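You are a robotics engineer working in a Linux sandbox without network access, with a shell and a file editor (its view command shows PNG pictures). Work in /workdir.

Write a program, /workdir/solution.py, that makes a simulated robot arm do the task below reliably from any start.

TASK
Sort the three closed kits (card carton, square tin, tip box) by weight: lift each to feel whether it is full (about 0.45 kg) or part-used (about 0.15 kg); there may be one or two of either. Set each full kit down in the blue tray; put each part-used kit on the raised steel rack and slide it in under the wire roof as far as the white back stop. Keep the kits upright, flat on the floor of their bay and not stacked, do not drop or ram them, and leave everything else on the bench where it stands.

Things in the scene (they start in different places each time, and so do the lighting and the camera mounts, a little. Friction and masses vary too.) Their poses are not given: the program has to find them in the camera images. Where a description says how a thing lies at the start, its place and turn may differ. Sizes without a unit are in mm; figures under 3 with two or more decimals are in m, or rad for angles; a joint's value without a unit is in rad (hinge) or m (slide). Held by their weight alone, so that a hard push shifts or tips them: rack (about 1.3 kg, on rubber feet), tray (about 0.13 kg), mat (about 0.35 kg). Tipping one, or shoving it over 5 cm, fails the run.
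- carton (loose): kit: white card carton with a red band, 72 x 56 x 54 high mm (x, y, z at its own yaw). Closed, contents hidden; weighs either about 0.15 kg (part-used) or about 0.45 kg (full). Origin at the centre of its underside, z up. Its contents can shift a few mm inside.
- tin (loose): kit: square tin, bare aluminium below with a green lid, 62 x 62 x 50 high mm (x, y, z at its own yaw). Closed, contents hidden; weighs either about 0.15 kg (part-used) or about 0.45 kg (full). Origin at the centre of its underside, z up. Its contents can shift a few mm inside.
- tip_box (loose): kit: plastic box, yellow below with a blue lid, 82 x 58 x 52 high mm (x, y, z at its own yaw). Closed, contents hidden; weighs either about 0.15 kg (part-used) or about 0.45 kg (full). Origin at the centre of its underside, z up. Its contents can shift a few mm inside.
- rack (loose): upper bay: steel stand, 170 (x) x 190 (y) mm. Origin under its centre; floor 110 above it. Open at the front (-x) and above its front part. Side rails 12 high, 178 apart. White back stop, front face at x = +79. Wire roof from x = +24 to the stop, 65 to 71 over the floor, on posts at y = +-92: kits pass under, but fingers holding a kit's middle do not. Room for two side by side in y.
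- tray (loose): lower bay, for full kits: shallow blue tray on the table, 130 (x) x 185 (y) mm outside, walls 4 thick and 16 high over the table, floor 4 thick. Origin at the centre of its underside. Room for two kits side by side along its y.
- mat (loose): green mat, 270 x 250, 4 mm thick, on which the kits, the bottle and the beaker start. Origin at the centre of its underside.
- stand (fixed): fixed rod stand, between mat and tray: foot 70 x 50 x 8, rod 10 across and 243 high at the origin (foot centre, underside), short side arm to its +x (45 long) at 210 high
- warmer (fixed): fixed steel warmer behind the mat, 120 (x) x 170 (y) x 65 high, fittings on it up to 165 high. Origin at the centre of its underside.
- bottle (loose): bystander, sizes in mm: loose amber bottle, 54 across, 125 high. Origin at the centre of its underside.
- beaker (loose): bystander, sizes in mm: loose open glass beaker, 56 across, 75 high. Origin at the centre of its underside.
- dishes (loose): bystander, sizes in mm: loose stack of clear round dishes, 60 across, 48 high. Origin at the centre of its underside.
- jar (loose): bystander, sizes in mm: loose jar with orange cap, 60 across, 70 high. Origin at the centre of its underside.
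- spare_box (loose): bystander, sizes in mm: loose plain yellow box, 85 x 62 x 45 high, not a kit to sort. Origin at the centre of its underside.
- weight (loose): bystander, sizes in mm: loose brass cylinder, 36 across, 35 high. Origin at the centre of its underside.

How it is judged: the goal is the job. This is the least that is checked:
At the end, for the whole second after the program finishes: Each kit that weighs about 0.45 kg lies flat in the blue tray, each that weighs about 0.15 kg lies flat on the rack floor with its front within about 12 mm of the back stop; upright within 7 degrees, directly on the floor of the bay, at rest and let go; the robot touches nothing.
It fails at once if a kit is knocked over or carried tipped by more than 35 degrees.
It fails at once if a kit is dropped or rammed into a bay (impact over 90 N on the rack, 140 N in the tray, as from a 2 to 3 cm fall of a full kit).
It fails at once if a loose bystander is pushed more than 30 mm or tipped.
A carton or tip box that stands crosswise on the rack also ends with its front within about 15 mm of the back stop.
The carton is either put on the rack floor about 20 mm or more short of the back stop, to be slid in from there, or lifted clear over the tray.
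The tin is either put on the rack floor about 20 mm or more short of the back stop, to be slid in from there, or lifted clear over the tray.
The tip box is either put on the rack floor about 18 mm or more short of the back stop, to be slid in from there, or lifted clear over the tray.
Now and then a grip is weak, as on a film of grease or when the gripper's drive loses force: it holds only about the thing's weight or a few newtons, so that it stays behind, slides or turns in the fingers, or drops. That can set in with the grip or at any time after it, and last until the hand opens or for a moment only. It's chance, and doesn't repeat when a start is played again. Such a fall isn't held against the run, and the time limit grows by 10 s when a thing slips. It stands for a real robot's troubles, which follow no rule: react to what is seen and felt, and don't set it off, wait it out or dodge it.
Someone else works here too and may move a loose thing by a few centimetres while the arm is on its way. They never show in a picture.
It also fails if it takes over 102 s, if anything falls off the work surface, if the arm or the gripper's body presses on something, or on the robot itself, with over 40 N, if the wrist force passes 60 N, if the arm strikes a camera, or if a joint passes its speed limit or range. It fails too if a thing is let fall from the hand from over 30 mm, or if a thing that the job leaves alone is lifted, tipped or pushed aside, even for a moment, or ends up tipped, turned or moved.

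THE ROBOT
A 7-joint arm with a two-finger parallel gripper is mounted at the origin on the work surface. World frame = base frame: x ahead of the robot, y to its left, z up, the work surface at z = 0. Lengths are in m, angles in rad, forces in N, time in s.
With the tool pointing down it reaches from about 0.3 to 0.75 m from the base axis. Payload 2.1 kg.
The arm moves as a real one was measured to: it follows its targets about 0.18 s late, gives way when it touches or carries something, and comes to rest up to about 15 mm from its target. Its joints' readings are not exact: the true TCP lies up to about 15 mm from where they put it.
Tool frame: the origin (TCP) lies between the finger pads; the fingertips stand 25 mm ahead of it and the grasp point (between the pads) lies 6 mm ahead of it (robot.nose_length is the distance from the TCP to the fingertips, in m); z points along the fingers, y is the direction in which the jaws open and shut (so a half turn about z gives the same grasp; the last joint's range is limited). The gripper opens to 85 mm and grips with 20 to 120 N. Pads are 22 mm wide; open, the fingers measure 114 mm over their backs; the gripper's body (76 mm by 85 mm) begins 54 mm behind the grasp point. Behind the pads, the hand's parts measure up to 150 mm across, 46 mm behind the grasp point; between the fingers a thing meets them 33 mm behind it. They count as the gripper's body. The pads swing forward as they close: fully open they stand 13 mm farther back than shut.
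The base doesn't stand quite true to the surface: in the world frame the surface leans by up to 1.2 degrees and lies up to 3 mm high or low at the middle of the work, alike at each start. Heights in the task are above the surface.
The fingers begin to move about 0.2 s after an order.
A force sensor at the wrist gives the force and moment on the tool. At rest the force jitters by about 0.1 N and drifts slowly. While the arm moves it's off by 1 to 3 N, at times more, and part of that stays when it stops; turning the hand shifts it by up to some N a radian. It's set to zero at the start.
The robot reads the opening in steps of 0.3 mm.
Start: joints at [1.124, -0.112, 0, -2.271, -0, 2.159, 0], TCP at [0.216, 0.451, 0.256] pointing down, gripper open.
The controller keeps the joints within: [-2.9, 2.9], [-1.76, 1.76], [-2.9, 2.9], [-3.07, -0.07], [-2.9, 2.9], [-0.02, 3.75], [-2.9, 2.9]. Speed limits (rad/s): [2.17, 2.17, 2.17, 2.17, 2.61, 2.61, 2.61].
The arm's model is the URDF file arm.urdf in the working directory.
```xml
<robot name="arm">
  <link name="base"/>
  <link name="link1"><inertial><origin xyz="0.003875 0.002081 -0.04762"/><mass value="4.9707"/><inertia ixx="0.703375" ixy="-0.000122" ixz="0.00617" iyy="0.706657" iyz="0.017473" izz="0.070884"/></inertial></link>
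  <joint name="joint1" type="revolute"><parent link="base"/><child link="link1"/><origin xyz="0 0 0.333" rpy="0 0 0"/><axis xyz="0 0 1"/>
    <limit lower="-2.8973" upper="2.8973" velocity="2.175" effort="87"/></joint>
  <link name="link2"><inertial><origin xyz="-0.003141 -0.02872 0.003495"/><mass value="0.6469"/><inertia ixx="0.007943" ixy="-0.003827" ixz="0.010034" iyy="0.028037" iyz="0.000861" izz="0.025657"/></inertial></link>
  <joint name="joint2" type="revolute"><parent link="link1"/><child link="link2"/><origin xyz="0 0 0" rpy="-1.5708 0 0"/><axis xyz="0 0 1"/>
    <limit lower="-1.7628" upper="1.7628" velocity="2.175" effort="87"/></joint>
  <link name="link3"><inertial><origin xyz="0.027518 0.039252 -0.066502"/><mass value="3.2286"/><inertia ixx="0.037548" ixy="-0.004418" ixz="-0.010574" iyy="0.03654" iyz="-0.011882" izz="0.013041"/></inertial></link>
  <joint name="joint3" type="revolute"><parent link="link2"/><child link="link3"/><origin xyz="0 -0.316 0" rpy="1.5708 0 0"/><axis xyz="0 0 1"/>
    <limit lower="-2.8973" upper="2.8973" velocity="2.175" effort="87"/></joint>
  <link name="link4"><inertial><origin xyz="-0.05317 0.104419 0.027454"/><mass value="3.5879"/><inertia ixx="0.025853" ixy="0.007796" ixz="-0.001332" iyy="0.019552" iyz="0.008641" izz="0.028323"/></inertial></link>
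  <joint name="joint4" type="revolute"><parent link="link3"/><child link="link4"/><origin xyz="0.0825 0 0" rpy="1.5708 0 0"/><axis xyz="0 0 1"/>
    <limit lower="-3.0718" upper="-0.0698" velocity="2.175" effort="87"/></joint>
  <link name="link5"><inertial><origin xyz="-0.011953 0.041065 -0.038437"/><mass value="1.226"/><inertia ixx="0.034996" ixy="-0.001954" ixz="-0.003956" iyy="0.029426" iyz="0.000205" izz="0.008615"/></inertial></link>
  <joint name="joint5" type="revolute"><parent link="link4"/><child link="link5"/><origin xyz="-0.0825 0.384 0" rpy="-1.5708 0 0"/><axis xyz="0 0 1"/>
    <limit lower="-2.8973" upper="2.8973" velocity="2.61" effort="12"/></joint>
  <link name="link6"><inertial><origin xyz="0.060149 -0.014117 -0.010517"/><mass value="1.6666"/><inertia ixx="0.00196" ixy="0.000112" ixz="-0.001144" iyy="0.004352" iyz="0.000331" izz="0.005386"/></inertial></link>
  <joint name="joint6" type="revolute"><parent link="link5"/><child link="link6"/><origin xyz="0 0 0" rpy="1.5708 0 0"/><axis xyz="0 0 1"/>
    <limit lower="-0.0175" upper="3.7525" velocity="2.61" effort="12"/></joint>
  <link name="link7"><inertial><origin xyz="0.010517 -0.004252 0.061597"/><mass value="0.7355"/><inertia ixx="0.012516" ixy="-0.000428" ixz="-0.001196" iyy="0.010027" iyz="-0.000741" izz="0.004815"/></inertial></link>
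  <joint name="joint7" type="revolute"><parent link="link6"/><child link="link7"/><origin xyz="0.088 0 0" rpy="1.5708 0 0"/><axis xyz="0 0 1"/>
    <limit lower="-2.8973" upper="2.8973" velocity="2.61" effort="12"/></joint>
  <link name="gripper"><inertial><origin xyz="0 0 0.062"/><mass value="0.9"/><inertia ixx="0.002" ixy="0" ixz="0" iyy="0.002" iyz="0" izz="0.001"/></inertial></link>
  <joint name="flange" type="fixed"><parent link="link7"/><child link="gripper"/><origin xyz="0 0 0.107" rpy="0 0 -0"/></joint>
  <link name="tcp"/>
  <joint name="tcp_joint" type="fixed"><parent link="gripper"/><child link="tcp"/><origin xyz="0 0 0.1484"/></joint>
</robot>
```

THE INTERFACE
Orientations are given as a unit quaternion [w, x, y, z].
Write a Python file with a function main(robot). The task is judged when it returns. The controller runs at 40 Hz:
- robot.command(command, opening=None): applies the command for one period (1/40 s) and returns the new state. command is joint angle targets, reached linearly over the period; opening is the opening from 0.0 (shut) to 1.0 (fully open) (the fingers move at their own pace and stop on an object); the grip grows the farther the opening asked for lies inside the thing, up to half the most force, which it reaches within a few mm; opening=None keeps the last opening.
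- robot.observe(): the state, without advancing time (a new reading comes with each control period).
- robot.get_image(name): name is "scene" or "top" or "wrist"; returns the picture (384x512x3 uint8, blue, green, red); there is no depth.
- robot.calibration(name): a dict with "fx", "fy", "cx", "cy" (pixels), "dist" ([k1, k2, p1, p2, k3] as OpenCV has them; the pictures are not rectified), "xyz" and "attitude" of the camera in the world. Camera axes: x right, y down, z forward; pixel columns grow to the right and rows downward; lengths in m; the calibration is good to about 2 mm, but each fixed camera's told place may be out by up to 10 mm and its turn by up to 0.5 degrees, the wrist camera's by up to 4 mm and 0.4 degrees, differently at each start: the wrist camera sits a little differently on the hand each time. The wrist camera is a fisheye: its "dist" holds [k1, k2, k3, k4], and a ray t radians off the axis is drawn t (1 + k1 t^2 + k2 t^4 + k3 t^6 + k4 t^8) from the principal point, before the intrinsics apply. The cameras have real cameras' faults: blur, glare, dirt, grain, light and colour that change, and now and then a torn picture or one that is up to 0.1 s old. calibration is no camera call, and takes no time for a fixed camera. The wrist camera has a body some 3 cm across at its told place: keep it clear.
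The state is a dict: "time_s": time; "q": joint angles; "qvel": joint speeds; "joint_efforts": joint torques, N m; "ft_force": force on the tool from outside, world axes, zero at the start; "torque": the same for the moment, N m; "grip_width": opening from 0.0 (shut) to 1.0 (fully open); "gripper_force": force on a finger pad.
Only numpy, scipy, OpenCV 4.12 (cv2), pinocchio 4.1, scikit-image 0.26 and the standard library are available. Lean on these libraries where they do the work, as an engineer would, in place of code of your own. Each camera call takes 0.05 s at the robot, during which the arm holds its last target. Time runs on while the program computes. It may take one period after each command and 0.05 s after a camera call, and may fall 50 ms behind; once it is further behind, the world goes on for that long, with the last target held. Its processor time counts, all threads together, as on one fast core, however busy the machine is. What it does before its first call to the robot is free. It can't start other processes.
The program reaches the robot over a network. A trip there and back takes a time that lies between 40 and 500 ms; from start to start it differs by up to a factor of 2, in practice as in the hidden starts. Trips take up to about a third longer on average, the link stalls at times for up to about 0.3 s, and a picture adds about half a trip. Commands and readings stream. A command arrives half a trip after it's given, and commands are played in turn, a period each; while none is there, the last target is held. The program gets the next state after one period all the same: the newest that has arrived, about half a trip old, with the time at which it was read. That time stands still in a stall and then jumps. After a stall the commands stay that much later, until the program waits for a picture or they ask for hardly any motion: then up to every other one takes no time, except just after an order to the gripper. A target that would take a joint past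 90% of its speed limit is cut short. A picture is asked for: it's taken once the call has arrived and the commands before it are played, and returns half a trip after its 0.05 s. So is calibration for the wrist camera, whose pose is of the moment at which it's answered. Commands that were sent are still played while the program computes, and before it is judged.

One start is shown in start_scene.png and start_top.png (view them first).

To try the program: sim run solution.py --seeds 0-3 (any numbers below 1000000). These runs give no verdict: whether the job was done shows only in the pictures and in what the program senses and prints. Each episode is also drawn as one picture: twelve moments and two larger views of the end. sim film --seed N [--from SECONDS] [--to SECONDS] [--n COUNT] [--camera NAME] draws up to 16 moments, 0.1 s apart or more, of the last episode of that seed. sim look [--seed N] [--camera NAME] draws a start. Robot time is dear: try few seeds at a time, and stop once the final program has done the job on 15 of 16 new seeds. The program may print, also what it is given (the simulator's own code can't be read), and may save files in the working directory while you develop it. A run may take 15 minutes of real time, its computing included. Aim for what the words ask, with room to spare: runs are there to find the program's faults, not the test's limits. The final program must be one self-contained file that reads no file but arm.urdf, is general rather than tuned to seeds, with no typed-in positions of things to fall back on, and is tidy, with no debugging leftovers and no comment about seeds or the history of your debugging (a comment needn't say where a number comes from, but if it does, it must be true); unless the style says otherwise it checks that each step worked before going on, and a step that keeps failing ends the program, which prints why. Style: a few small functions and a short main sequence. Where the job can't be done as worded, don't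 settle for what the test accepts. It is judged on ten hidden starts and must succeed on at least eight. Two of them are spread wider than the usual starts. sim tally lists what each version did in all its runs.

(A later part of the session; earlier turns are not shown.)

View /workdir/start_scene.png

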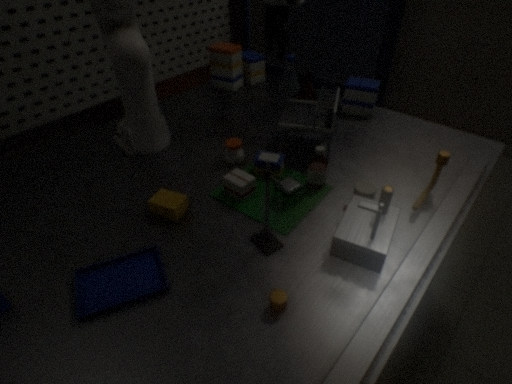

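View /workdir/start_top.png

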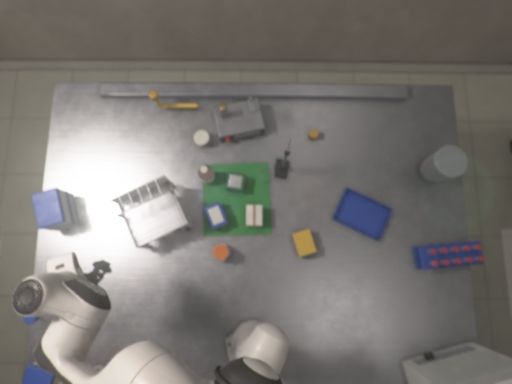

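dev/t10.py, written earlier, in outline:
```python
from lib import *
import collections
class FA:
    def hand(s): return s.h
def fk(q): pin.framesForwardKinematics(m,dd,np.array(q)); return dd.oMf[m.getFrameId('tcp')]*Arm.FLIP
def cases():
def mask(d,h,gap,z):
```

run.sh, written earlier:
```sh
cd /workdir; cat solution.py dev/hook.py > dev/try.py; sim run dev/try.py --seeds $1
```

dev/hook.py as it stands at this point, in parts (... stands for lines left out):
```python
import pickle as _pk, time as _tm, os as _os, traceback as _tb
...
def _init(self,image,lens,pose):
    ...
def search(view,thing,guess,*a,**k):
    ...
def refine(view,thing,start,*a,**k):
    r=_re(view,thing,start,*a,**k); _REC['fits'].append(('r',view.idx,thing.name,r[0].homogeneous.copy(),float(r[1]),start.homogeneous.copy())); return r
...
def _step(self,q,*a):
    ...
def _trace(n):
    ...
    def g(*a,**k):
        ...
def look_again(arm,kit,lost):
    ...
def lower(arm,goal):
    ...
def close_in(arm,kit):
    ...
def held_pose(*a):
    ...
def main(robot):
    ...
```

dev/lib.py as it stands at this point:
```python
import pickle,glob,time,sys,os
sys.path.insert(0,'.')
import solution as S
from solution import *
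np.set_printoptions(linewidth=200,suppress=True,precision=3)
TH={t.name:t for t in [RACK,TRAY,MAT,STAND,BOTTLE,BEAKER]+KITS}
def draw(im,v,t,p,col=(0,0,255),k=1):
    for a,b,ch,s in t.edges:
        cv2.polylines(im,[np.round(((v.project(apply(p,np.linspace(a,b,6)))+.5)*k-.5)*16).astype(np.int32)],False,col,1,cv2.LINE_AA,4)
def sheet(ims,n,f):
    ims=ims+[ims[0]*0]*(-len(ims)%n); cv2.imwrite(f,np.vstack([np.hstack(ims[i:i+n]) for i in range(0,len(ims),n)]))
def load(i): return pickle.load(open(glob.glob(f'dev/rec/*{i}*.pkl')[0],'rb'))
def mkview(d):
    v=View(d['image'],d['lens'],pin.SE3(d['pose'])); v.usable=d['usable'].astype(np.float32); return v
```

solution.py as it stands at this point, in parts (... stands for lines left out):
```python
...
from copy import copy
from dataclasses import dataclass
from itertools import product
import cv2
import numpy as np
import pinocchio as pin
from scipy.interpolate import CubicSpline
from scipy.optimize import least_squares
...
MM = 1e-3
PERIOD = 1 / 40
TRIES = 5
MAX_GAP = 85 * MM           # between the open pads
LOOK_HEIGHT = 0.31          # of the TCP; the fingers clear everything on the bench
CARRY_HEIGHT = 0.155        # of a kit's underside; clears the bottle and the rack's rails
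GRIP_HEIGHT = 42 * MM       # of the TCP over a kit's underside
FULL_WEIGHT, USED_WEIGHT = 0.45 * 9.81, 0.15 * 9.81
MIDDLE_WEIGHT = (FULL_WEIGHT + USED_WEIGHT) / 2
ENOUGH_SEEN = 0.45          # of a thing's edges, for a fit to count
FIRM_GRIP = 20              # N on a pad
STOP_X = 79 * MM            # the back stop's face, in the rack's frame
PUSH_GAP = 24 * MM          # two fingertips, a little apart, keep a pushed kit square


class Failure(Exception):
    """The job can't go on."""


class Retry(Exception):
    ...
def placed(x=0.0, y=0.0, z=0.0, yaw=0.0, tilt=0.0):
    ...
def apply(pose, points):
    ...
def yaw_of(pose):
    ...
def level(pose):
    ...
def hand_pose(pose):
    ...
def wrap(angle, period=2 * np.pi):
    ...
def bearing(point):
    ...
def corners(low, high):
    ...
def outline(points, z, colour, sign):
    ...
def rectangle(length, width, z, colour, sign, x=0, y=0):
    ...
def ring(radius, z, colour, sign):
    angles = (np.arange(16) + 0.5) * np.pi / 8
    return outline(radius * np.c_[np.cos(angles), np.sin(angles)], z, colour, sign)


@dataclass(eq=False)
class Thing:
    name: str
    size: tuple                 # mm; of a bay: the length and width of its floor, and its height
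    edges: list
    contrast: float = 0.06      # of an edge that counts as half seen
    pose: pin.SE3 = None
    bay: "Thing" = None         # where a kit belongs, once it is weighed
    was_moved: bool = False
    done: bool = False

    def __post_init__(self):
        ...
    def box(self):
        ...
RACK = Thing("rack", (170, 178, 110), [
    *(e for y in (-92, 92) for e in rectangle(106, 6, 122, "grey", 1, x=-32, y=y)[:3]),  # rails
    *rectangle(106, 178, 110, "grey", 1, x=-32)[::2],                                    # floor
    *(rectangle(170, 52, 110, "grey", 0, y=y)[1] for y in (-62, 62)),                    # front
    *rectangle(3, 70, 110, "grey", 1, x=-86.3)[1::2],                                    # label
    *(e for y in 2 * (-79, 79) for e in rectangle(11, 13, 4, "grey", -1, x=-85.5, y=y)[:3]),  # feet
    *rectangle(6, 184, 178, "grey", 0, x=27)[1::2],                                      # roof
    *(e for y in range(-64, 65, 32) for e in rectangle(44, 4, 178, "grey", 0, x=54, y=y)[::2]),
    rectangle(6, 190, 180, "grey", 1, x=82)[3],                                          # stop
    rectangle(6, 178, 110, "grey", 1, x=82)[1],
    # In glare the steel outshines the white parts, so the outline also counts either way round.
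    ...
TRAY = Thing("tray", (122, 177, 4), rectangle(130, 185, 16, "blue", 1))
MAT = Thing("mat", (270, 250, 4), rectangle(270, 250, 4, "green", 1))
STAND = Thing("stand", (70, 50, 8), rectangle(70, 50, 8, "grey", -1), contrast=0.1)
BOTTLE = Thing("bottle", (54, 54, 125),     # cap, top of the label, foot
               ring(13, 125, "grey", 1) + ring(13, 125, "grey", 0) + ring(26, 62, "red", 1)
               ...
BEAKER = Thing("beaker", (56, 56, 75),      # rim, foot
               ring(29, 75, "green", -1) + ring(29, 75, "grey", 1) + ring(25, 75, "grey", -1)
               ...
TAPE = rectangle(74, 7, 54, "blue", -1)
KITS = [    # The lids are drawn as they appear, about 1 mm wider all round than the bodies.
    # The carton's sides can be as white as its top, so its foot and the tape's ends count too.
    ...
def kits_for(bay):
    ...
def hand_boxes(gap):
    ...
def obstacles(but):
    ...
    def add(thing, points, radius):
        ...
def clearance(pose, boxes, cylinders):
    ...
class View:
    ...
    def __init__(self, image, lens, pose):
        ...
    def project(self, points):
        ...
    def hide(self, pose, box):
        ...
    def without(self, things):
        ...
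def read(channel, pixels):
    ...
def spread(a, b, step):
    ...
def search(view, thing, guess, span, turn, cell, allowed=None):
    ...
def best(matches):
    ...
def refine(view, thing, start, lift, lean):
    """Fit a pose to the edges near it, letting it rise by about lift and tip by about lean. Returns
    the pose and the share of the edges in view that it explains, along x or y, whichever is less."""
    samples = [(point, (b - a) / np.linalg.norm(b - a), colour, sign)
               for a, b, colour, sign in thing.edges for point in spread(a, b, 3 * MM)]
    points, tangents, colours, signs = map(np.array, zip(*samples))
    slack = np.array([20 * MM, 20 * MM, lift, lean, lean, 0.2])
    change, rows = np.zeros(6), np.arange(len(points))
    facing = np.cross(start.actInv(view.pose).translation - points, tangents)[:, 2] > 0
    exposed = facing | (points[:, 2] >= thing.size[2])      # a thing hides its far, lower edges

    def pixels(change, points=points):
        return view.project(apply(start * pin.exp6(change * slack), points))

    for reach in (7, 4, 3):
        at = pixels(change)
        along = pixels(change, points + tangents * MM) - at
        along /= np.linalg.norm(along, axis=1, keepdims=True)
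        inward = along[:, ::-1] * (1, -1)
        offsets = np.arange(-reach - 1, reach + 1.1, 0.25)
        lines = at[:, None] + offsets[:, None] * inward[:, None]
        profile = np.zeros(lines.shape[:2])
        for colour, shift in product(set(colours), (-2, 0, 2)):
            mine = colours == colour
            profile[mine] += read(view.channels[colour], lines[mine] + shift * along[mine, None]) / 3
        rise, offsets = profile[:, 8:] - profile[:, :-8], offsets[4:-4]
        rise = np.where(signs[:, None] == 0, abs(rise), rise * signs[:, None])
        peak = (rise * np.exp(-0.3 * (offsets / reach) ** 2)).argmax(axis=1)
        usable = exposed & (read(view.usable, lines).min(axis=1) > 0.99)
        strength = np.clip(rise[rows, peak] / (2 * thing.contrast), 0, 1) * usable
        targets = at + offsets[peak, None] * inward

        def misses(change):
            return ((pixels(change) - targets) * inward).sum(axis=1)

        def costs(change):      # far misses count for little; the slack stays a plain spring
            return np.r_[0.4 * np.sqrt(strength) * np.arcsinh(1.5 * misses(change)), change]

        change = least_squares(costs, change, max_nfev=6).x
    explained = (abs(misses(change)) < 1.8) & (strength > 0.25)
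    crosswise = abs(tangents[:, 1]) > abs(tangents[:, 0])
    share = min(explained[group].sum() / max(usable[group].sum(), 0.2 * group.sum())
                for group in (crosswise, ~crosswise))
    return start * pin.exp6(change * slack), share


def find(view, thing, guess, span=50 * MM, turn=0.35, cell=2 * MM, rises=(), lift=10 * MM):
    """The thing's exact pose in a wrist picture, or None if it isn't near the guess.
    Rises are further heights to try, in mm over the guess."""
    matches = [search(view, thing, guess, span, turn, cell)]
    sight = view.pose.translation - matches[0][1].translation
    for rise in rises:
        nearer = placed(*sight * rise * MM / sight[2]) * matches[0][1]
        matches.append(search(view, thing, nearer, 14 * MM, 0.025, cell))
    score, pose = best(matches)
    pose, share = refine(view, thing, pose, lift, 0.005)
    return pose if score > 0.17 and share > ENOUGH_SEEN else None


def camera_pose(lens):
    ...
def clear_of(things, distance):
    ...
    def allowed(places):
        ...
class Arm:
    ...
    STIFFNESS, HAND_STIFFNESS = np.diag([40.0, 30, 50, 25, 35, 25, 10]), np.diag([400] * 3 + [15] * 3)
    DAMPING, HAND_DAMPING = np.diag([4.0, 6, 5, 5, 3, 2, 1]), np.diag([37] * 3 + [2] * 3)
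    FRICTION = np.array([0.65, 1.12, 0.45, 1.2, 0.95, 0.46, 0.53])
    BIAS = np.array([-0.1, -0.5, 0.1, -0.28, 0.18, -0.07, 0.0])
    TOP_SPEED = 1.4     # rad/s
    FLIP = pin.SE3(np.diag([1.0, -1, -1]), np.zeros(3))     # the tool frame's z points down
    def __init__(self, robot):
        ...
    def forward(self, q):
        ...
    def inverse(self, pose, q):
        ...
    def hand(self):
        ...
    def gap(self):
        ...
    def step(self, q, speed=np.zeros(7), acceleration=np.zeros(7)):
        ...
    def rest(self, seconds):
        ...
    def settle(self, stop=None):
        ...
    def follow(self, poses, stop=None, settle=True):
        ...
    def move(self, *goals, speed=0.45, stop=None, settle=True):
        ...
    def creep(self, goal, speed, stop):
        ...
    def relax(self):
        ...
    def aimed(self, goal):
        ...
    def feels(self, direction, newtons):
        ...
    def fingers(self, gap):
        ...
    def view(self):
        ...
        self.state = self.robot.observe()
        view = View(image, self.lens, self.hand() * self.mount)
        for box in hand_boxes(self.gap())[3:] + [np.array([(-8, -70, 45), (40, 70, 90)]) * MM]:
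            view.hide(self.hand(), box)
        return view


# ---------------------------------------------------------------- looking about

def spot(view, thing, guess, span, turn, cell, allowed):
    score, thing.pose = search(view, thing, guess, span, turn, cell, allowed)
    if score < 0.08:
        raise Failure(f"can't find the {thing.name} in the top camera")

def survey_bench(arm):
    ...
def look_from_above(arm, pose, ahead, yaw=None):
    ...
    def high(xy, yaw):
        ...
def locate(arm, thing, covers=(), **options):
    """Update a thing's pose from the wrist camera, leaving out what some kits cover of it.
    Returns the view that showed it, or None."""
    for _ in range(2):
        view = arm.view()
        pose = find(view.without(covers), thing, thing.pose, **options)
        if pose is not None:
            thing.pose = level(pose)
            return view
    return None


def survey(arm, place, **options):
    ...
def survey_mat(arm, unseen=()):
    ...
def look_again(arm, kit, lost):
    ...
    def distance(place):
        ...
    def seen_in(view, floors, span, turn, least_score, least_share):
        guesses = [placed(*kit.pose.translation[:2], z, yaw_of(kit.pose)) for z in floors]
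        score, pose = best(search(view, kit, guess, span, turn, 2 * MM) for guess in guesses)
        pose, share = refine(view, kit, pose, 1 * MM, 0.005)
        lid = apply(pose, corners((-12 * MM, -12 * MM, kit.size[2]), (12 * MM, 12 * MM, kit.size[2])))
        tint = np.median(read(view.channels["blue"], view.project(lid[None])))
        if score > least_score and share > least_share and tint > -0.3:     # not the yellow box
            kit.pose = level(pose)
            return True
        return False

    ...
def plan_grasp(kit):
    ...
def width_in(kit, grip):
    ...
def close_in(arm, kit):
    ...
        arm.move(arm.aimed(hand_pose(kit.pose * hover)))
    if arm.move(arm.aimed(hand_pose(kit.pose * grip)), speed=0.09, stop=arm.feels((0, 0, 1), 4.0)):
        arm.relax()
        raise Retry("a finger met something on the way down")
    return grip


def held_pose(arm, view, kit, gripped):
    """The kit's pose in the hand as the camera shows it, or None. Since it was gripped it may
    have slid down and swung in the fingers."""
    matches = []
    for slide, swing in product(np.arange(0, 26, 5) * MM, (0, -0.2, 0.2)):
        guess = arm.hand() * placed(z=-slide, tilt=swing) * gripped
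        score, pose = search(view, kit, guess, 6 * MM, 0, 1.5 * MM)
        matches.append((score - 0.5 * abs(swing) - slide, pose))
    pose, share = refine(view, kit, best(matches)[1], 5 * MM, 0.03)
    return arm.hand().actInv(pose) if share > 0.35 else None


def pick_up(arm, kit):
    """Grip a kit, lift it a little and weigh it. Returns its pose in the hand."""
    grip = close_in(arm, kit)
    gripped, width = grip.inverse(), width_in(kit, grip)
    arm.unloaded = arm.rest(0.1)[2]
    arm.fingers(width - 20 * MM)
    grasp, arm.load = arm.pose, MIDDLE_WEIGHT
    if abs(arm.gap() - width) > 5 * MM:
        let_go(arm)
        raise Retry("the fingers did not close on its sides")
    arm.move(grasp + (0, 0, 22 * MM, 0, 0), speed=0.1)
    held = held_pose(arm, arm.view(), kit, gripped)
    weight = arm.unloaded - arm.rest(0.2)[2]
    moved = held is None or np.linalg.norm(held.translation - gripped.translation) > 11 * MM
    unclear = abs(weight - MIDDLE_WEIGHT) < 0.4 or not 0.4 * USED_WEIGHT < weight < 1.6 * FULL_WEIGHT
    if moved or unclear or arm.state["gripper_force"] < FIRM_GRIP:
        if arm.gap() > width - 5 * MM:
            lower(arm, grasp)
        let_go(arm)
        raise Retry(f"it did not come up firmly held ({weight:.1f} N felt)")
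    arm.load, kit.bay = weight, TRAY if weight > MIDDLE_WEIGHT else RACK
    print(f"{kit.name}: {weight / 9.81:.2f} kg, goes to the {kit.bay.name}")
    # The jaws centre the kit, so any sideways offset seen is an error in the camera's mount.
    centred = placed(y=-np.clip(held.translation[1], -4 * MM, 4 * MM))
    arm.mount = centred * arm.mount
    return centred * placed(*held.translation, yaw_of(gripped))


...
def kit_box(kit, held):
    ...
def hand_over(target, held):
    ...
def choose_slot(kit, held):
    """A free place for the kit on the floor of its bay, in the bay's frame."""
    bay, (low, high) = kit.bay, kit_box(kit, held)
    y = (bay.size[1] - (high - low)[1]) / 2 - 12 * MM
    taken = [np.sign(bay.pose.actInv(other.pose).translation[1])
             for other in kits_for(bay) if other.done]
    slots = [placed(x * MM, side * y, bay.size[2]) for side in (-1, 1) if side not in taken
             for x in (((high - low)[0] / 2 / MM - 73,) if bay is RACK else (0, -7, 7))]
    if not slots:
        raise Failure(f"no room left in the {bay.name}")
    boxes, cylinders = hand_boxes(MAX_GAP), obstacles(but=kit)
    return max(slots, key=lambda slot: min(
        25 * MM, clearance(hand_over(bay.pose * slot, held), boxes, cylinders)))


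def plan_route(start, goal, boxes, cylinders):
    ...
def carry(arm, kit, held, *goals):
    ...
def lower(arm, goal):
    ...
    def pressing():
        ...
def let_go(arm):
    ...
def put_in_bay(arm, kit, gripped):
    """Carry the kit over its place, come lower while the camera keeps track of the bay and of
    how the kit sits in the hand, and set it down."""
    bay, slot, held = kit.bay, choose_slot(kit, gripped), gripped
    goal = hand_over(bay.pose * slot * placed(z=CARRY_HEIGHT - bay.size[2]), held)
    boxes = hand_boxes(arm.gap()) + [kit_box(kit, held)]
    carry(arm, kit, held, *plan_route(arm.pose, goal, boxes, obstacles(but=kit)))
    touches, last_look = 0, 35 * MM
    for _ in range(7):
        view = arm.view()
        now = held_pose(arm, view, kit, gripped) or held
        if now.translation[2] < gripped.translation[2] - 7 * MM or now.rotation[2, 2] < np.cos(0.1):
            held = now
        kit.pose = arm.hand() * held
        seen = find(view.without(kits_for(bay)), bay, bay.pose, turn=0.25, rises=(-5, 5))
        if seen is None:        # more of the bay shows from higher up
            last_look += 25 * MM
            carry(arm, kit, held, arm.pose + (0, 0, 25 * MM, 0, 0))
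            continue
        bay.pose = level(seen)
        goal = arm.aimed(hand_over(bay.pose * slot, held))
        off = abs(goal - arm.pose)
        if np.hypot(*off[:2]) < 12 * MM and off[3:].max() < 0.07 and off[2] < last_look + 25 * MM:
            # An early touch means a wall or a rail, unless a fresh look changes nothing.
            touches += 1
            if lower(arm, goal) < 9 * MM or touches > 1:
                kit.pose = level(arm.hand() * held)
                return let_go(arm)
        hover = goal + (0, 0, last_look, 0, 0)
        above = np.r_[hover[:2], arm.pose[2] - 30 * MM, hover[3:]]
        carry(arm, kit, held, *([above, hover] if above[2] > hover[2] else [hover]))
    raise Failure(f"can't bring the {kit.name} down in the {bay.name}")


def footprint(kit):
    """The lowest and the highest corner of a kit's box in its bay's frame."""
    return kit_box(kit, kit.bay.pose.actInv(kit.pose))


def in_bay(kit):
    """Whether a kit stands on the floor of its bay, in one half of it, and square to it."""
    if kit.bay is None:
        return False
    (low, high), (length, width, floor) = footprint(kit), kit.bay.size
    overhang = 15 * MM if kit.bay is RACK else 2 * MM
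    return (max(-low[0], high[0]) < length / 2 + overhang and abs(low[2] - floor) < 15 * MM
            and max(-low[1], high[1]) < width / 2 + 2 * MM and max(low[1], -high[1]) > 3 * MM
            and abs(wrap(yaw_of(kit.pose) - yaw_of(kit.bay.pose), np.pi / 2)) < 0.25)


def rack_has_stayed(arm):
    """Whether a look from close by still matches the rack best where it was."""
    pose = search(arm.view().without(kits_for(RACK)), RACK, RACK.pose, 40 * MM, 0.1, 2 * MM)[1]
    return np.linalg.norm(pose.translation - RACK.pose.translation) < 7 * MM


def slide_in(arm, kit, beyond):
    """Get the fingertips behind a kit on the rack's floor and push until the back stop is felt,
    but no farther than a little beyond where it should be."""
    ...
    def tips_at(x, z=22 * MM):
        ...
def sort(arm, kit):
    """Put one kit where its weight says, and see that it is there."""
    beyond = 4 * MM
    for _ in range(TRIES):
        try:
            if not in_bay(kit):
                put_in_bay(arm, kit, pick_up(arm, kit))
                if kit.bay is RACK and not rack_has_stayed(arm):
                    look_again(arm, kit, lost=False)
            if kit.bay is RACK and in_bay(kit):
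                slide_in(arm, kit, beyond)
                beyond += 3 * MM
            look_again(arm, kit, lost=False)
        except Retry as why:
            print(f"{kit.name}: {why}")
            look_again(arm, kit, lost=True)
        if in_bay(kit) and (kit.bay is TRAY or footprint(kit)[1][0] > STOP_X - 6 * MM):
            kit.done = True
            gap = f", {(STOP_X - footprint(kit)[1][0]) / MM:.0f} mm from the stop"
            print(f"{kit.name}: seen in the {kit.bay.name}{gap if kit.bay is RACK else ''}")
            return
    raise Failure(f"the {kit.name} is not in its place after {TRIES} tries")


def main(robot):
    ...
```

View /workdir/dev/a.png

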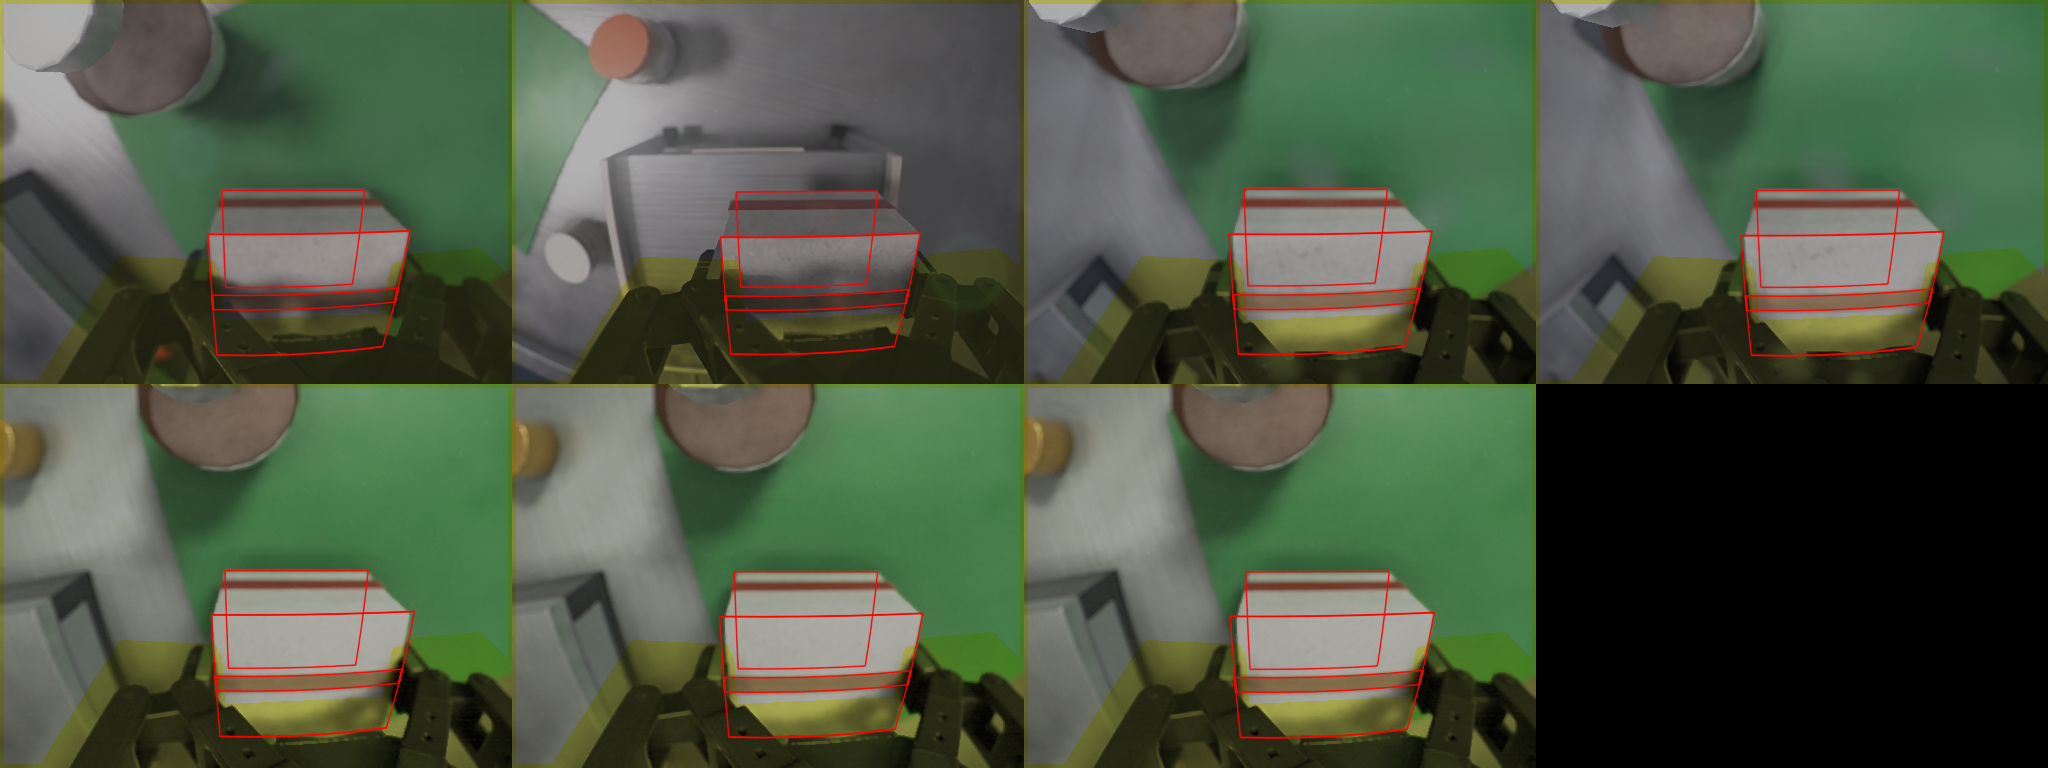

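```bash
cd /workdir && cp dev/cand.py solution.py && python - <<'E'
exec(open('dev/ed.py').read())
rep('''    the pose and the share of the edges in view that it explains, along x or y, whichever is less."""''',
    '''    the pose and the shares of the edges in view that it explains, along its x and along its y."""''')
between("    share = min(explained[group]","def find(",'''    shares = [explained[group].sum() / max(usable[group].sum(), 0.2 * group.sum())
              for group in (~crosswise, crosswise)]
    return start * pin.exp6(change * slack), shares


''')
rep('''    pose, share = refine(view, thing, pose, lift, 0.005)
    return pose if score > 0.17 and share > ENOUGH_SEEN else None''','''    pose, shares = refine(view, thing, pose, lift, 0.005)
    return pose if score > 0.17 and min(shares) > ENOUGH_SEEN else None''')
rep("pose, share = refine(view, kit, pose, 1 * MM","pose, shares = refine(view, kit, pose, 1 * MM")
rep("and share > least_share and tint > -0.3:     #","and min(shares) > least_share and tint > -0.3:  #")
between("    def views(self","# ---------------------------------------------------------------- looking about",'''    def picture(self):
        image = cv2.medianBlur(self.robot.get_image("wrist"), 3)
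        self.state = self.robot.observe()
        return View(image, self.lens, self.hand() * self.mount)

    def mask(self, view, above=-1.0):
        """A view less the pixels covered by the hand, from a height over the TCP upwards."""
        parts = hand_boxes(self.gap())[3:] + [np.array([(-8, -70, 45), (40, 70, 90)]) * MM]
        return view.hiding((self.hand(), np.maximum(part, (-1, -1, above))) for part in parts)

    def view(self):
        return self.mask(self.picture())


''')
between("def held_pose(","def pick_up(",'''def held_pose(arm, picture, kit, gripped):
    """The kit's pose in the hand as the camera shows it, or None. Since it was gripped it may
    have slid down and swung in the fingers, which shows in the edges that run from jaw to jaw."""
    view, matches = arm.mask(picture, above=10 * MM), []    # the fingertips can't hide its lid
    for slide, swing in product(np.arange(0, 26, 5) * MM, (0, -0.2, 0.2)):
        guess = arm.hand() * placed(z=-slide, tilt=swing) * gripped
        score, pose = search(view, kit, guess, 6 * MM, 0, 1.5 * MM)
        matches.append((score - 0.5 * abs(swing) - slide, pose))
    pose, shares = refine(view, kit, best(matches)[1], 5 * MM, 0.03)
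    return arm.hand().actInv(pose) if abs(gripped.rotation[1, :2]) @ shares > 0.35 else None


''')
rep("held = held_pose(arm, arm.view(), kit, gripped)","held = held_pose(arm, arm.picture(), kit, gripped)")
rep('''        view = arm.view()
        now = held_pose(arm, view, kit, gripped) or held''','''        picture = arm.picture()
        now = held_pose(arm, picture, kit, gripped) or held''')
rep('''        seen = find(view.without(kits_for(bay)), bay, bay.pose, turn=0.25, rises=(-5, 5))''',
'''        seen = find(arm.mask(picture).without(kits_for(bay)), bay, bay.pose, turn=0.25, rises=(-5, 5))''')
rep('''    y = (bay.size[1] - (high - low)[1]) / 2 - 12 * MM
''','''    y = max((bay.size[1] - (high - low)[1]) / 2 - 12 * MM, bay.size[1] / 4)
''')
between("def in_bay(","def rack_has_stayed",'''def in_bay(kit):
    """Whether a kit stands on the floor of its bay, square to it and leaving room for a second.
    Once it is under the roof it can only be pushed, so there the floor is all that counts."""
    if kit.bay is None:
        return False
    (low, high), (length, width, floor) = footprint(kit), kit.bay.size
    overhang = 15 * MM if kit.bay is RACK else 2 * MM
    on_floor = (max(-low[0], high[0]) < length / 2 + overhang and abs(low[2] - floor) < 15 * MM
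                and max(-low[1], high[1]) < width / 2 + 2 * MM)
    square = abs(wrap(yaw_of(kit.pose) - yaw_of(kit.bay.pose), np.pi / 2)) < 0.25
    aside = max(low[1], -high[1]) > 2 * MM or all(other.done for other in KITS if other is not kit)
    return on_floor and (square and aside or kit.bay is RACK and high[0] > ROOF_X + 10 * MM)


''')
rep('''STOP_X = 79 * MM            # the back stop's face, in the rack's frame
''','''ROOF_X = 24 * MM            # the roof's front edge, in the rack's frame
STOP_X = 79 * MM            # the back stop's face, in the rack's frame
''')
save()
E
sed -i "s/float(r\[1\]),start/float(min(r[1])),start/" dev/hook.py
cat > dev/t11.py <<'E'
from t10 import *
class FA(Arm):
    def __init__(s): pass
    def hand(s): return s.h
    def gap(s): return s.g
_r=S.refine; sh=[]
def rf(*a): o=_r(*a); sh.append(o); return o
S.refine=rf; st=collections.defaultdict(list)
for f,i,d,k,h,gap,g in cases():
    a=FA(); a.h=h; a.g=gap; gr=h.actInv(g); v=View(d['image'],d['lens'],pin.SE3(d['pose'])); o=[]
    for up in (0,.018):
        e=held_pose(a,v,k,placed(z=up)*gr)
        o+=[abs(gr.rotation[1,:2])@sh[-1][1]]+list((h.actInv(sh[-1][0]).translation-gr.translation)*1e3)
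    st[k.name,gap>.068].append(o)
    if gap>.068 or min(o[0],o[4])<.45 or abs(o[7])>8: print(f,i,k.name,np.round(o,2))
for k,v in st.items(): print(k,len(v),np.min(v,0),np.max(v,0))
E
python dev/t11.py
```

```text
21171 6 carton [ 0.59  0.98 -0.38 -1.27  0.61 -2.05 -2.06 11.44]
21184 12 carton [ 0.91  0.41  0.27 -0.04  0.85 -3.46 -3.33 16.21]
21214 11 carton [ 0.94  0.48  0.06 -1.57  0.91 -2.31 -1.96 10.29]
21214 12 carton [ 0.78  0.6   0.1  -0.73  0.76 -2.4  -2.42 12.19]
21396 20 carton [ 0.7   0.79  0.53  0.99  0.51  4.   -3.63 16.8 ]
21397 4 carton [ 0.98  1.53  3.14 -0.99  0.93 -2.2   0.8  14.33]
21397 6 carton [ 0.78  1.4  -0.28  0.42  0.67 -1.41 -2.71 10.37]
21432 6 carton [ 0.61  1.05  0.22  0.44  0.5   3.93 -2.08 14.48]
21432 7 carton [ 0.65  0.54  0.23 -0.17  0.35  3.7  -2.41 14.44]
21432 17 tin [ 0.78  0.44 -0.13 -3.25  0.66 -7.05 -5.32 11.77]
22244 14 carton [ 0.96  0.32  0.01 -2.71  0.89 -2.96 -2.91 11.37]
24237 18 carton [ 0.99  1.27 -0.66 -0.08  0.99  1.24 -0.67  0.01]
24237 21 carton [ 0.98  2.05 -0.22 -0.2   0.98  2.02 -0.3  -0.1 ]
24237 22 carton [ 0.75  0.54 -7.71 -2.24  0.69 -0.32 -0.76  0.65]
24299 18 carton [ 0.78 -0.49 -0.05  0.15  0.79 -0.64 -0.41  0.52]
24299 22 carton [ 0.79  0.44 -1.25  0.02  0.8   0.34  0.02  0.37]
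24299 26 carton [ 0.78  0.87 -0.63 -0.49  0.78  0.44 -1.08  0.18]
24299 31 carton [ 0.86  1.12 -0.96  0.07  0.88  1.   -0.28  0.28]
24299 36 carton [ 0.83  0.74 -0.76 -0.27  0.84  0.43 -1.22  0.35]
24322 18 carton [ 0.61 -0.87  0.44  0.16  0.59 -1.24 -1.61  1.08]
24322 22 carton [ 0.6  -0.33 -0.94  0.17  0.59 -0.74 -1.47  1.61]
24322 26 carton [ 0.6  -0.28 -0.9   0.03  0.6  -0.58 -1.25  0.94]
24322 30 carton [ 0.6  -0.27 -0.88  0.04  0.6  -0.59 -1.39  1.18]
24322 34 carton [ 0.6  -0.37 -1.12  0.33  0.6  -0.69 -1.6   1.56]
('carton', False) 38 [ 0.593 -0.867 -2.232 -7.825  0.352 -3.463 -3.634 -7.8  ] [ 0.981  2.266  3.138  3.361  0.963  4.002  2.619 16.799]
('tip box', False) 51 [ 0.647 -0.44  -0.93  -7.302  0.647 -0.454 -0.837 -7.253] [ 1.     6.142  3.941  1.02   1.    11.637  3.857  0.955]
('tin', False) 47 [ 0.719 -0.698 -1.361 -7.414  0.656 -7.046 -5.322 -7.441] [ 1.     2.599  2.267  1.517  1.     2.565  2.291 11.768]
('carton', True) 13 [ 0.603 -0.871 -7.71  -2.242  0.586 -1.243 -1.605 -0.098] [0.991 2.049 0.439 0.333 0.991 2.018 0.025 1.615]
```

```bash
cd /workdir && cat > dev/t12.py <<'E'
from t10 import *
class FA(Arm):
    def __init__(s): pass
    def hand(s): return s.h
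    def gap(s): return s.g
out=[]
for f,i,d,k,h,gap,g in cases():
    if (f,i) not in [('21184',12),('21397',4),('21432',17),('22244',14),('21214',11),('21396',20)]: continue
    a=FA(); a.h=h; a.g=gap; gr=h.actInv(g); v=a.mask(View(d['image'],d['lens'],pin.SE3(d['pose'])),.01)
    print(f,i,k.name,np.round([search(v,k,h*placed(z=.018-s*MM)*gr,6*MM,0,1.5*MM)[0] for s in range(0,26,5)],3), np.round([search(v,k,h*placed(z=.018-s*MM)*gr,3*MM,0,1.*MM)[0] for s in range(0,26,5)],3))
    e=held_pose(a,v,k,placed(z=.018)*gr); im=d['image'].copy(); draw(im,v,k,h*e); draw(im,v,k,g,(0,255,0)); im[v.usable==0,0]//=2; out.append(im)
sheet(out,3,'dev/a.png')
E
python dev/t12.py
```

View /workdir/dev/a.png

```text
21184 12 carton [0.237 0.267 0.269 0.242 0.241 0.222] [0.162 0.182 0.24  0.248 0.249 0.228]
21214 11 carton [0.315 0.306 0.315 0.298 0.305 0.211] [0.217 0.195 0.211 0.255 0.319 0.243]
21396 20 carton [0.184 0.175 0.185 0.142 0.109 0.13 ] [0.153 0.15  0.137 0.137 0.159 0.138]
21397 4 carton [0.313 0.375 0.361 0.371 0.332 0.272] [0.175 0.354 0.345 0.309 0.299 0.166]
21432 17 tin [0.013 0.388 0.418 0.328 0.402 0.389] [0.004 0.    0.122 0.311 0.368 0.367]
22244 14 carton [0.297 0.341 0.344 0.32  0.282 0.258] [0.147 0.181 0.32  0.306 0.299 0.277]
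```

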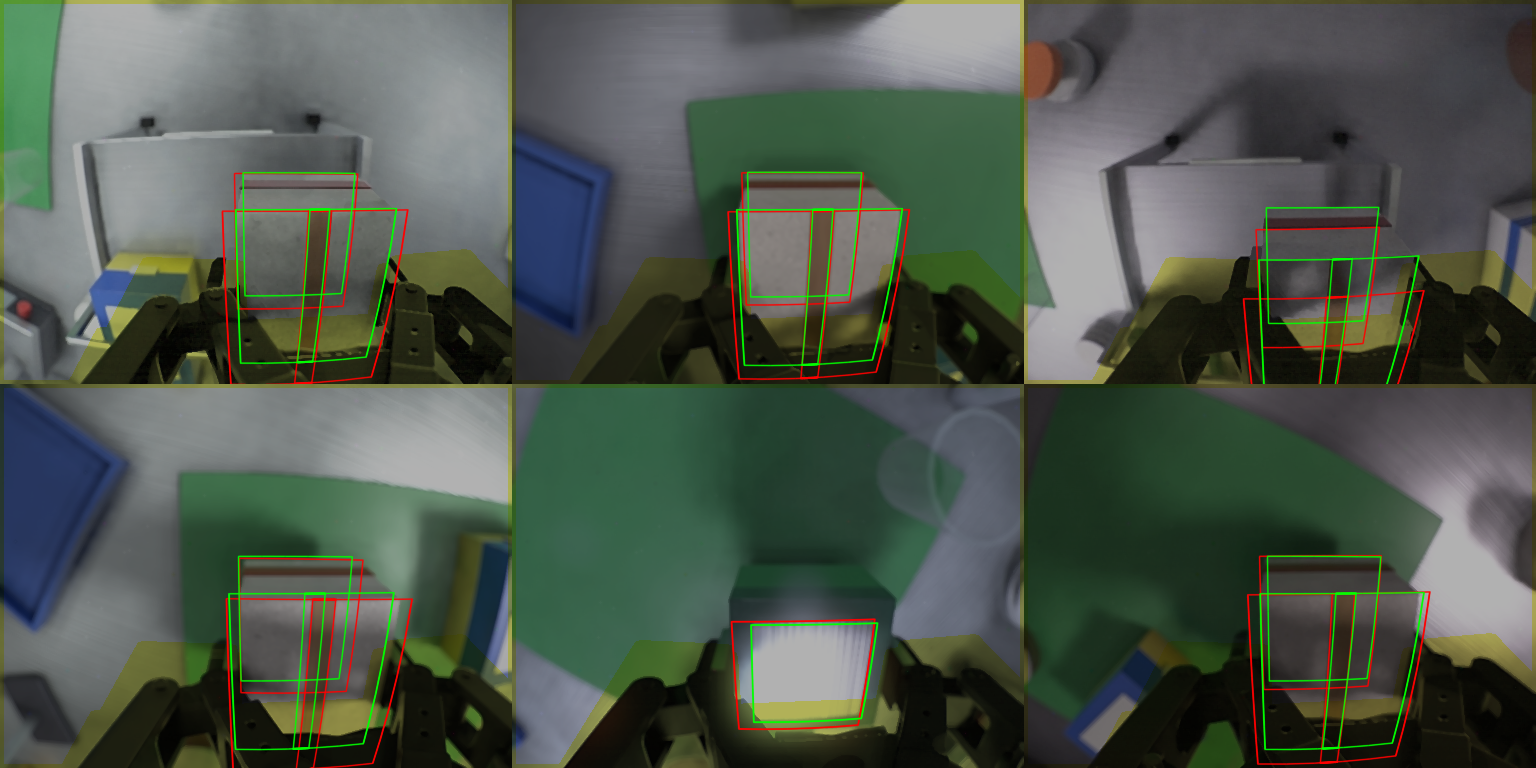

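```bash
cd /workdir && cp solution.py dev/keep.py; for o in "3.1 * MM, 0, 1.5 * MM" "2.1 * MM, 0, 1 * MM"; do cp dev/keep.py solution.py; sed -i "s/guess, 6 \* MM, 0, 1.5 \* MM/guess, $o/" solution.py; echo "== $o"; ( time python dev/t11.py ) 2>&1 | grep -v -E "^24(237|299|322) .* carton|^$|user|sys"; done; cp dev/keep.py solution.py
```

```text
== 3.1 * MM, 0, 1.5 * MM
21171 6 carton [ 0.59  0.98 -0.38 -1.27  0.61 -2.05 -2.06 11.44]
21184 12 carton [ 0.91  0.41  0.27 -0.04  0.87 -2.92 -2.66 13.99]
21214 12 carton [ 0.78  0.6   0.1  -0.73  0.74 -2.39 -2.4  12.13]
21214 22 tip box [ 0.18  0.56  0.24 -1.01  0.88 11.53  0.02  0.09]
21214 23 tip box [ 0.18  0.11  0.19 -0.88  0.88 11.47 -0.58  0.85]
21396 20 carton [ 0.7   0.79  0.53  0.99  0.51  4.   -3.63 16.8 ]
21397 4 carton [ 0.98  1.53  3.14 -0.99  0.93 -2.2   0.8  14.33]
21397 6 carton [ 0.78  1.4  -0.28  0.42  0.67 -1.41 -2.71 10.37]
21432 6 carton [ 0.61  1.05  0.22  0.44  0.35  4.94 -1.93 12.09]
21432 7 carton [ 0.65  0.54  0.23 -0.17  0.35  3.7  -2.41 14.44]
('carton', False) 38 [ 0.593 -0.867 -2.232 -7.825  0.352 -2.921 -3.634 -7.8  ] [ 0.981  2.266  3.138  3.361  0.963  4.944  2.619 16.799]
('tip box', False) 51 [ 0.176 -0.44  -0.759 -7.302  0.647 -0.454 -0.989 -7.253] [ 1.    11.595  3.797  4.92   1.    11.526  3.771  1.047]
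('tin', False) 47 [ 0.719 -0.698 -1.361 -7.414  0.719 -0.681 -1.318 -7.441] [1.    2.599 2.267 1.517 1.    2.565 2.291 1.443]
('carton', True) 13 [ 0.603 -0.871 -1.251 -1.62   0.603 -1.092 -0.984 -0.663] [0.991 2.049 0.439 0.333 0.991 2.018 0.619 0.467]
real	0m40.655s
== 2.1 * MM, 0, 1 * MM
20506 6 tip box [ 0.19 -0.24  0.19  0.85  0.85  6.12  0.26  0.99]
21171 13 tip box [ 0.25 -0.17  0.34  0.65  0.97  6.    0.21  0.77]
21214 22 tip box [ 0.18  0.55  0.26 -1.07  0.9  11.14  0.13  2.02]
21214 23 tip box [ 0.18  0.16  0.   -0.7   0.87 11.39 -0.62  0.99]
21397 6 carton [ 0.76  1.35 -0.15  0.47  0.59 -1.42 -3.2   8.79]
21432 6 carton [ 0.61  1.05  0.21  0.4   0.35  4.14 -2.23 15.12]
21432 7 carton [ 0.65  0.48  0.17  0.1   0.65 -1.89 -1.68 10.62]
('carton', False) 38 [ 0.593 -0.912 -2.276 -7.975  0.352 -1.887 -3.204 -7.885] [ 0.981  2.286  3.115  3.38   0.981  4.144  2.737 15.119]
('tip box', False) 51 [ 0.176 -0.442 -0.917 -7.227  0.647 -0.456 -1.08  -7.253] [ 1.     3.875  3.775  0.895  1.    11.395  3.575  2.021]
('tin', False) 47 [ 0.719 -0.681 -1.337 -7.5    0.719 -0.727 -1.425 -7.44 ] [1.    2.55  2.158 1.5   1.    2.536 2.194 1.468]
('carton', True) 13 [ 0.603 -1.091 -0.768 -1.933  0.603 -1.097 -1.279 -0.435] [0.991 2.015 0.599 0.499 0.991 2.017 0.556 0.438]
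real	0m55.102s
```

```bash
cd /workdir && python - <<'E'
exec(open('dev/ed.py').read())
rep('''    was_moved: bool = False
''','''    was_moved: bool = False
    was_unseen: bool = False    # in the hand, when it was last lifted
''')
rep('''    held = held_pose(arm, arm.picture(), kit, gripped)
''','''    held = held_pose(arm, arm.picture(), kit, gripped)
    if held is None and kit.was_unseen:     # twice running means poor light, so go by feel alone
        held = gripped
    kit.was_unseen = held is None
''')
save()
E
grep -n "6 \* MM, 0, 1.5" solution.py; bash dev/run.sh 101,102,104
```

```text
700:        score, pose = search(view, kit, guess, 6 * MM, 0, 1.5 * MM)
seed 101: ran (67.6 s, 3.63 s of it while the program computed)
  peaks (forces smoothed over 0.04 s; joint_speed as a share of its limit): {'wrist_N': 10.08, 'joint_speed': 0.54}
  printed:
      6.7 grasp tin room 43 slack 23 [0. 0.]
      12.0 held ([1.6, 1.5, -45.1], [0.2, -0.0, -90.1])
    tin: 0.16 kg, goes to the rack
      15.4 held ([1.8, 0.1, -45.3], [0.2, -0.2, -90.1])
      17.4 touch -1.2 F 3.5
      24.9 tin footprint [[16, -75, 110], [78, -13, 160]]
    tin: seen in the rack, 1 mm from the stop
      27.4 grasp tip box room 88 slack 23 [0. 0.]
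      33.2 held ([1.9, -0.6, -42.0], [-0.4, -2.0, -0.2])
    tip box: 0.48 kg, goes to the tray
      36.9 held ([1.6, 0.3, -43.4], [-0.4, -1.0, 0.1])
      38.5 held ([2.0, 0.2, -42.7], [-0.2, -1.6, -0.3])
      40.4 touch 3.6 F 0.9
      42.5 tip box footprint [[-44, -77, 4], [38, -19, 56]]
    tip box: seen in the tray
      44.5 grasp carton room 42 slack 12 [0. 0.]
      51.5 held ([-1.4, 0.0, -41.7], [-0.8, -0.7, -90.1])
    carton: 0.15 kg, goes to the rack
      55.7 held ([-0.8, 7.7, -39.5], [1.5, -0.4, -90.0])
      57.8 touch 2.1 F 3.1
      65.5 carton footprint [[22, 10, 109], [79, 83, 163]]
    carton: seen in the rack, -0 mm from the stop
    all three kits are sorted
    REC 24860_1593 t 65.5417
seed 102: ran (67.61 s, 3.27 s of it while the program computed)
  peaks (forces smoothed over 0.04 s; joint_speed as a share of its limit): {'wrist_N': 8.13, 'joint_speed': 0.56}; upsets: ['rack was moved 26 mm at 32.3 s']
  printed:
      6.4 grasp tip box room 47 slack 23 [0. 0.]
      12.6 held ([1.7, 0.2, -43.0], [-0.2, -1.4, -0.0])
    tip box: 0.47 kg, goes to the tray
      16.4 held ([1.5, -0.0, -44.3], [-0.6, -0.5, 0.0])
      18.1 held ([1.3, 0.5, -44.1], [0.1, -0.5, -0.2])
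      19.8 touch 3.4 F 0.3
      22.0 tip box footprint [[-43, -77, 3], [39, -19, 55]]
    tip box: seen in the tray
      24.3 grasp tin room 52 slack 23 [0. 0.]
      29.6 held ([1.1, 0.2, -44.5], [0.0, -0.4, -0.3])
    tin: 0.16 kg, goes to the rack
      33.4 held ([1.1, 0.7, -45.2], [0.5, -0.5, 0.3])
      34.7 held ([1.1, 0.7, -45.3], [0.4, -0.5, 0.3])
      36.7 touch -0.7 F 1.8
      44.6 tin footprint [[14, -76, 110], [77, -14, 160]]
    tin: seen in the rack, 2 mm from the stop
      46.9 grasp carton room 33 slack 12 [0. 0.]
      52.1 held ([0.8, -0.8, -41.9], [-0.0, -0.9, -90.0])
    carton: 0.16 kg, goes to the rack
      55.4 held ([1.4, 1.0, -43.9], [-0.5, 0.1, -89.7])
      57.5 touch 0.5 F 0.9
      65.4 carton footprint [[21, 10, 109], [77, 82, 163]]
    carton: seen in the rack, 2 mm from the stop
    all three kits are sorted
    REC 24863_1595 t 65.4167
seed 104: ran (57.93 s, 2.37 s of it while the program computed)
  peaks (forces smoothed over 0.04 s; joint_speed as a share of its limit): {'wrist_N': 9.86, 'joint_speed': 0.54}
  printed:
      5.4 grasp tip box room 47 slack 23 [0. 0.]
      11.1 held ([1.5, -0.5, -42.4], [-0.3, -1.7, -0.3])
    tip box: 0.52 kg, goes to the tray
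      15.1 held ([1.4, 0.3, -44.2], [-0.2, -0.7, -0.2])
      16.6 held ([1.9, 0.2, -43.5], [-0.3, -1.6, -0.2])
      18.3 touch 3.6 F -0.1
      20.4 tip box footprint [[-43, -77, 3], [39, -19, 55]]
    tip box: seen in the tray
      22.5 grasp tin room 70 slack 23 [0. 0.]
      27.4 held ([1.1, 0.4, -44.9], [-0.5, 0.0, 90.1])
    tin: 0.52 kg, goes to the tray
      30.0 held ([2.2, 0.2, -46.1], [-0.7, 0.1, 89.7])
      31.5 held ([1.0, -0.0, -44.8], [-0.5, 0.0, 89.9])
      33.3 touch -1.2 F 0.6
      35.4 tin footprint [[-40, 14, 4], [23, 76, 54]]
    tin: seen in the tray
      37.4 grasp carton room 44 slack 12 [0. 0.]
      43.6 held ([-0.2, -0.8, -42.2], [-0.6, -0.4, -89.7])
    carton: 0.18 kg, goes to the rack
      46.8 held ([1.2, 0.9, -49.2], [-0.2, -0.1, -90.0])
      48.6 touch 5.7 F 3.1
      56.2 carton footprint [[22, -79, 109], [79, -7, 163]]
    carton: seen in the rack, 0 mm from the stop
    all three kits are sorted
    REC 24838_1594 t 56.225
seed 101 drawn, picture: /workdir/pics/film_46_101.png
seed 102 drawn, picture: /workdir/pics/film_46_102.png
seed 104 drawn, picture: /workdir/pics/film_46_104.png
3 run
```

```bash
cd /workdir && python - <<'E'
exec(open('dev/ed.py').read())
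rep('''    centred = placed(y=-np.clip(held.translation[1], -4 * MM, 4 * MM))
    arm.mount = centred * arm.mount
    return centred * placed(*held.translation, yaw_of(gripped))
''','''    arm.mount = placed(y=-np.clip(held.translation[1], -4 * MM, 4 * MM)) * arm.mount
    return placed(*held.translation * (1, 0, 1), yaw_of(gripped))
''')
rep("            held = now\n","            held = placed(y=-now.translation[1]) * now\n")
rep("{(STOP_X - footprint(kit)[1][0]) / MM:.0f}","{round((STOP_X - footprint(kit)[1][0]) / MM)}")
save()
E
python -c "import solution" && sim run solution.py --seeds 200-207
```

```text
seed 200: ran (66.57 s, 3.23 s of it while the program computed)
  peaks (forces smoothed over 0.04 s; joint_speed as a share of its limit): {'wrist_N': 9.88, 'joint_speed': 0.54}
  printed:
    carton: 0.19 kg, goes to the rack
    carton: seen in the rack, 1 mm from the stop
    tin: it did not come up firmly held (0.1 N felt)
    tin: 0.47 kg, goes to the tray
    tin: seen in the tray
    tip box: 0.47 kg, goes to the tray
    tip box: seen in the tray
    all three kits are sorted
seed 201: ran (61.47 s, 2.7 s of it while the program computed)
  peaks (forces smoothed over 0.04 s; joint_speed as a share of its limit): {'wrist_N': 8.63, 'joint_speed': 0.54}
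  printed:
    tip box: 0.14 kg, goes to the rack
    tip box: seen in the rack, 1 mm from the stop
    carton: 0.17 kg, goes to the rack
    carton: seen in the rack, 1 mm from the stop
    tin: 0.49 kg, goes to the tray
    tin: seen in the tray
    all three kits are sorted
seed 202: ran (61.95 s, 3.16 s of it while the program computed)
  peaks (forces smoothed over 0.04 s; joint_speed as a share of its limit): {'wrist_N': 9.16, 'joint_speed': 0.55}
  printed:
    tin: 0.46 kg, goes to the tray
    tin: seen in the tray
    carton: 0.17 kg, goes to the rack
    carton: seen in the rack, 1 mm from the stop
    tip box: 0.22 kg, goes to the rack
    tip box: seen in the rack, 0 mm from the stop
    all three kits are sorted
seed 203: ran (68.93 s, 3.65 s of it while the program computed)
  peaks (forces smoothed over 0.04 s; joint_speed as a share of its limit): {'wrist_N': 8.01, 'joint_speed': 0.53}; upsets: ['rack was moved 23 mm at 15.7 s']
  printed:
    tip box: 0.16 kg, goes to the rack
    tip box: seen in the rack, 0 mm from the stop
    carton: 0.45 kg, goes to the tray
    carton: seen in the tray
    tin: 0.20 kg, goes to the rack
    tin: seen in the rack, 0 mm from the stop
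    all three kits are sorted
seed 204: ran (66.06 s, 2.7 s of it while the program computed)
  peaks (forces smoothed over 0.04 s; joint_speed as a share of its limit): {'wrist_N': 8.34, 'joint_speed': 0.58}
  printed:
    tip box: 0.13 kg, goes to the rack
    tip box: seen in the rack, 1 mm from the stop
    tin: 0.15 kg, goes to the rack
    tin: seen in the rack, 0 mm from the stop
    carton: 0.43 kg, goes to the tray
    carton: seen in the tray
    all three kits are sorted
seed 205: ran (70.5 s, 3.27 s of it while the program computed)
  peaks (forces smoothed over 0.04 s; joint_speed as a share of its limit): {'wrist_N': 12.49, 'joint_speed': 0.6}; upsets: ['rack was moved 21 mm at 31.2 s']
  printed:
    carton: 0.52 kg, goes to the tray
    carton: seen in the tray
    tip box: 0.18 kg, goes to the rack
    tip box: seen in the rack, 2 mm from the stop
    tin: it did not come up firmly held (2.0 N felt)
    tin: 0.49 kg, goes to the tray
    tin: seen in the tray
    all three kits are sorted
seed 206: ran (59.54 s, 3.06 s of it while the program computed)
  peaks (forces smoothed over 0.04 s; joint_speed as a share of its limit): {'wrist_N': 7.5, 'joint_speed': 0.56}; upsets: ['rack was moved 22 mm at 47.4 s']
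  printed:
    carton: 0.45 kg, goes to the tray
    carton: seen in the tray
    tin: 0.42 kg, goes to the tray
    tin: seen in the tray
    tip box: 0.18 kg, goes to the rack
    tip box: seen in the rack, 2 mm from the stop
    all three kits are sorted
seed 207: ran (55.68 s, 2.42 s of it while the program computed)
  peaks (forces smoothed over 0.04 s; joint_speed as a share of its limit): {'wrist_N': 11.61, 'joint_speed': 0.54}; upsets: ['rack was moved 16 mm at 3.1 s']
  printed:
    tin: 0.44 kg, goes to the tray
    tin: seen in the tray
    carton: 0.17 kg, goes to the rack
    carton: seen in the rack, 3 mm from the stop
    tip box: 0.51 kg, goes to the tray
    tip box: seen in the tray
    all three kits are sorted
seed 200 drawn, picture: /workdir/pics/film_54_200.png
seed 201 drawn, picture: /workdir/pics/film_54_201.png
seed 202 drawn, picture: /workdir/pics/film_54_202.png
seed 203 drawn, picture: /workdir/pics/film_54_203.png
seed 204 drawn, picture: /workdir/pics/film_54_204.png
seed 205 drawn, picture: /workdir/pics/film_54_205.png
seed 206 drawn, picture: /workdir/pics/film_54_206.png
seed 207 drawn, picture: /workdir/pics/film_54_207.png
8 run
```

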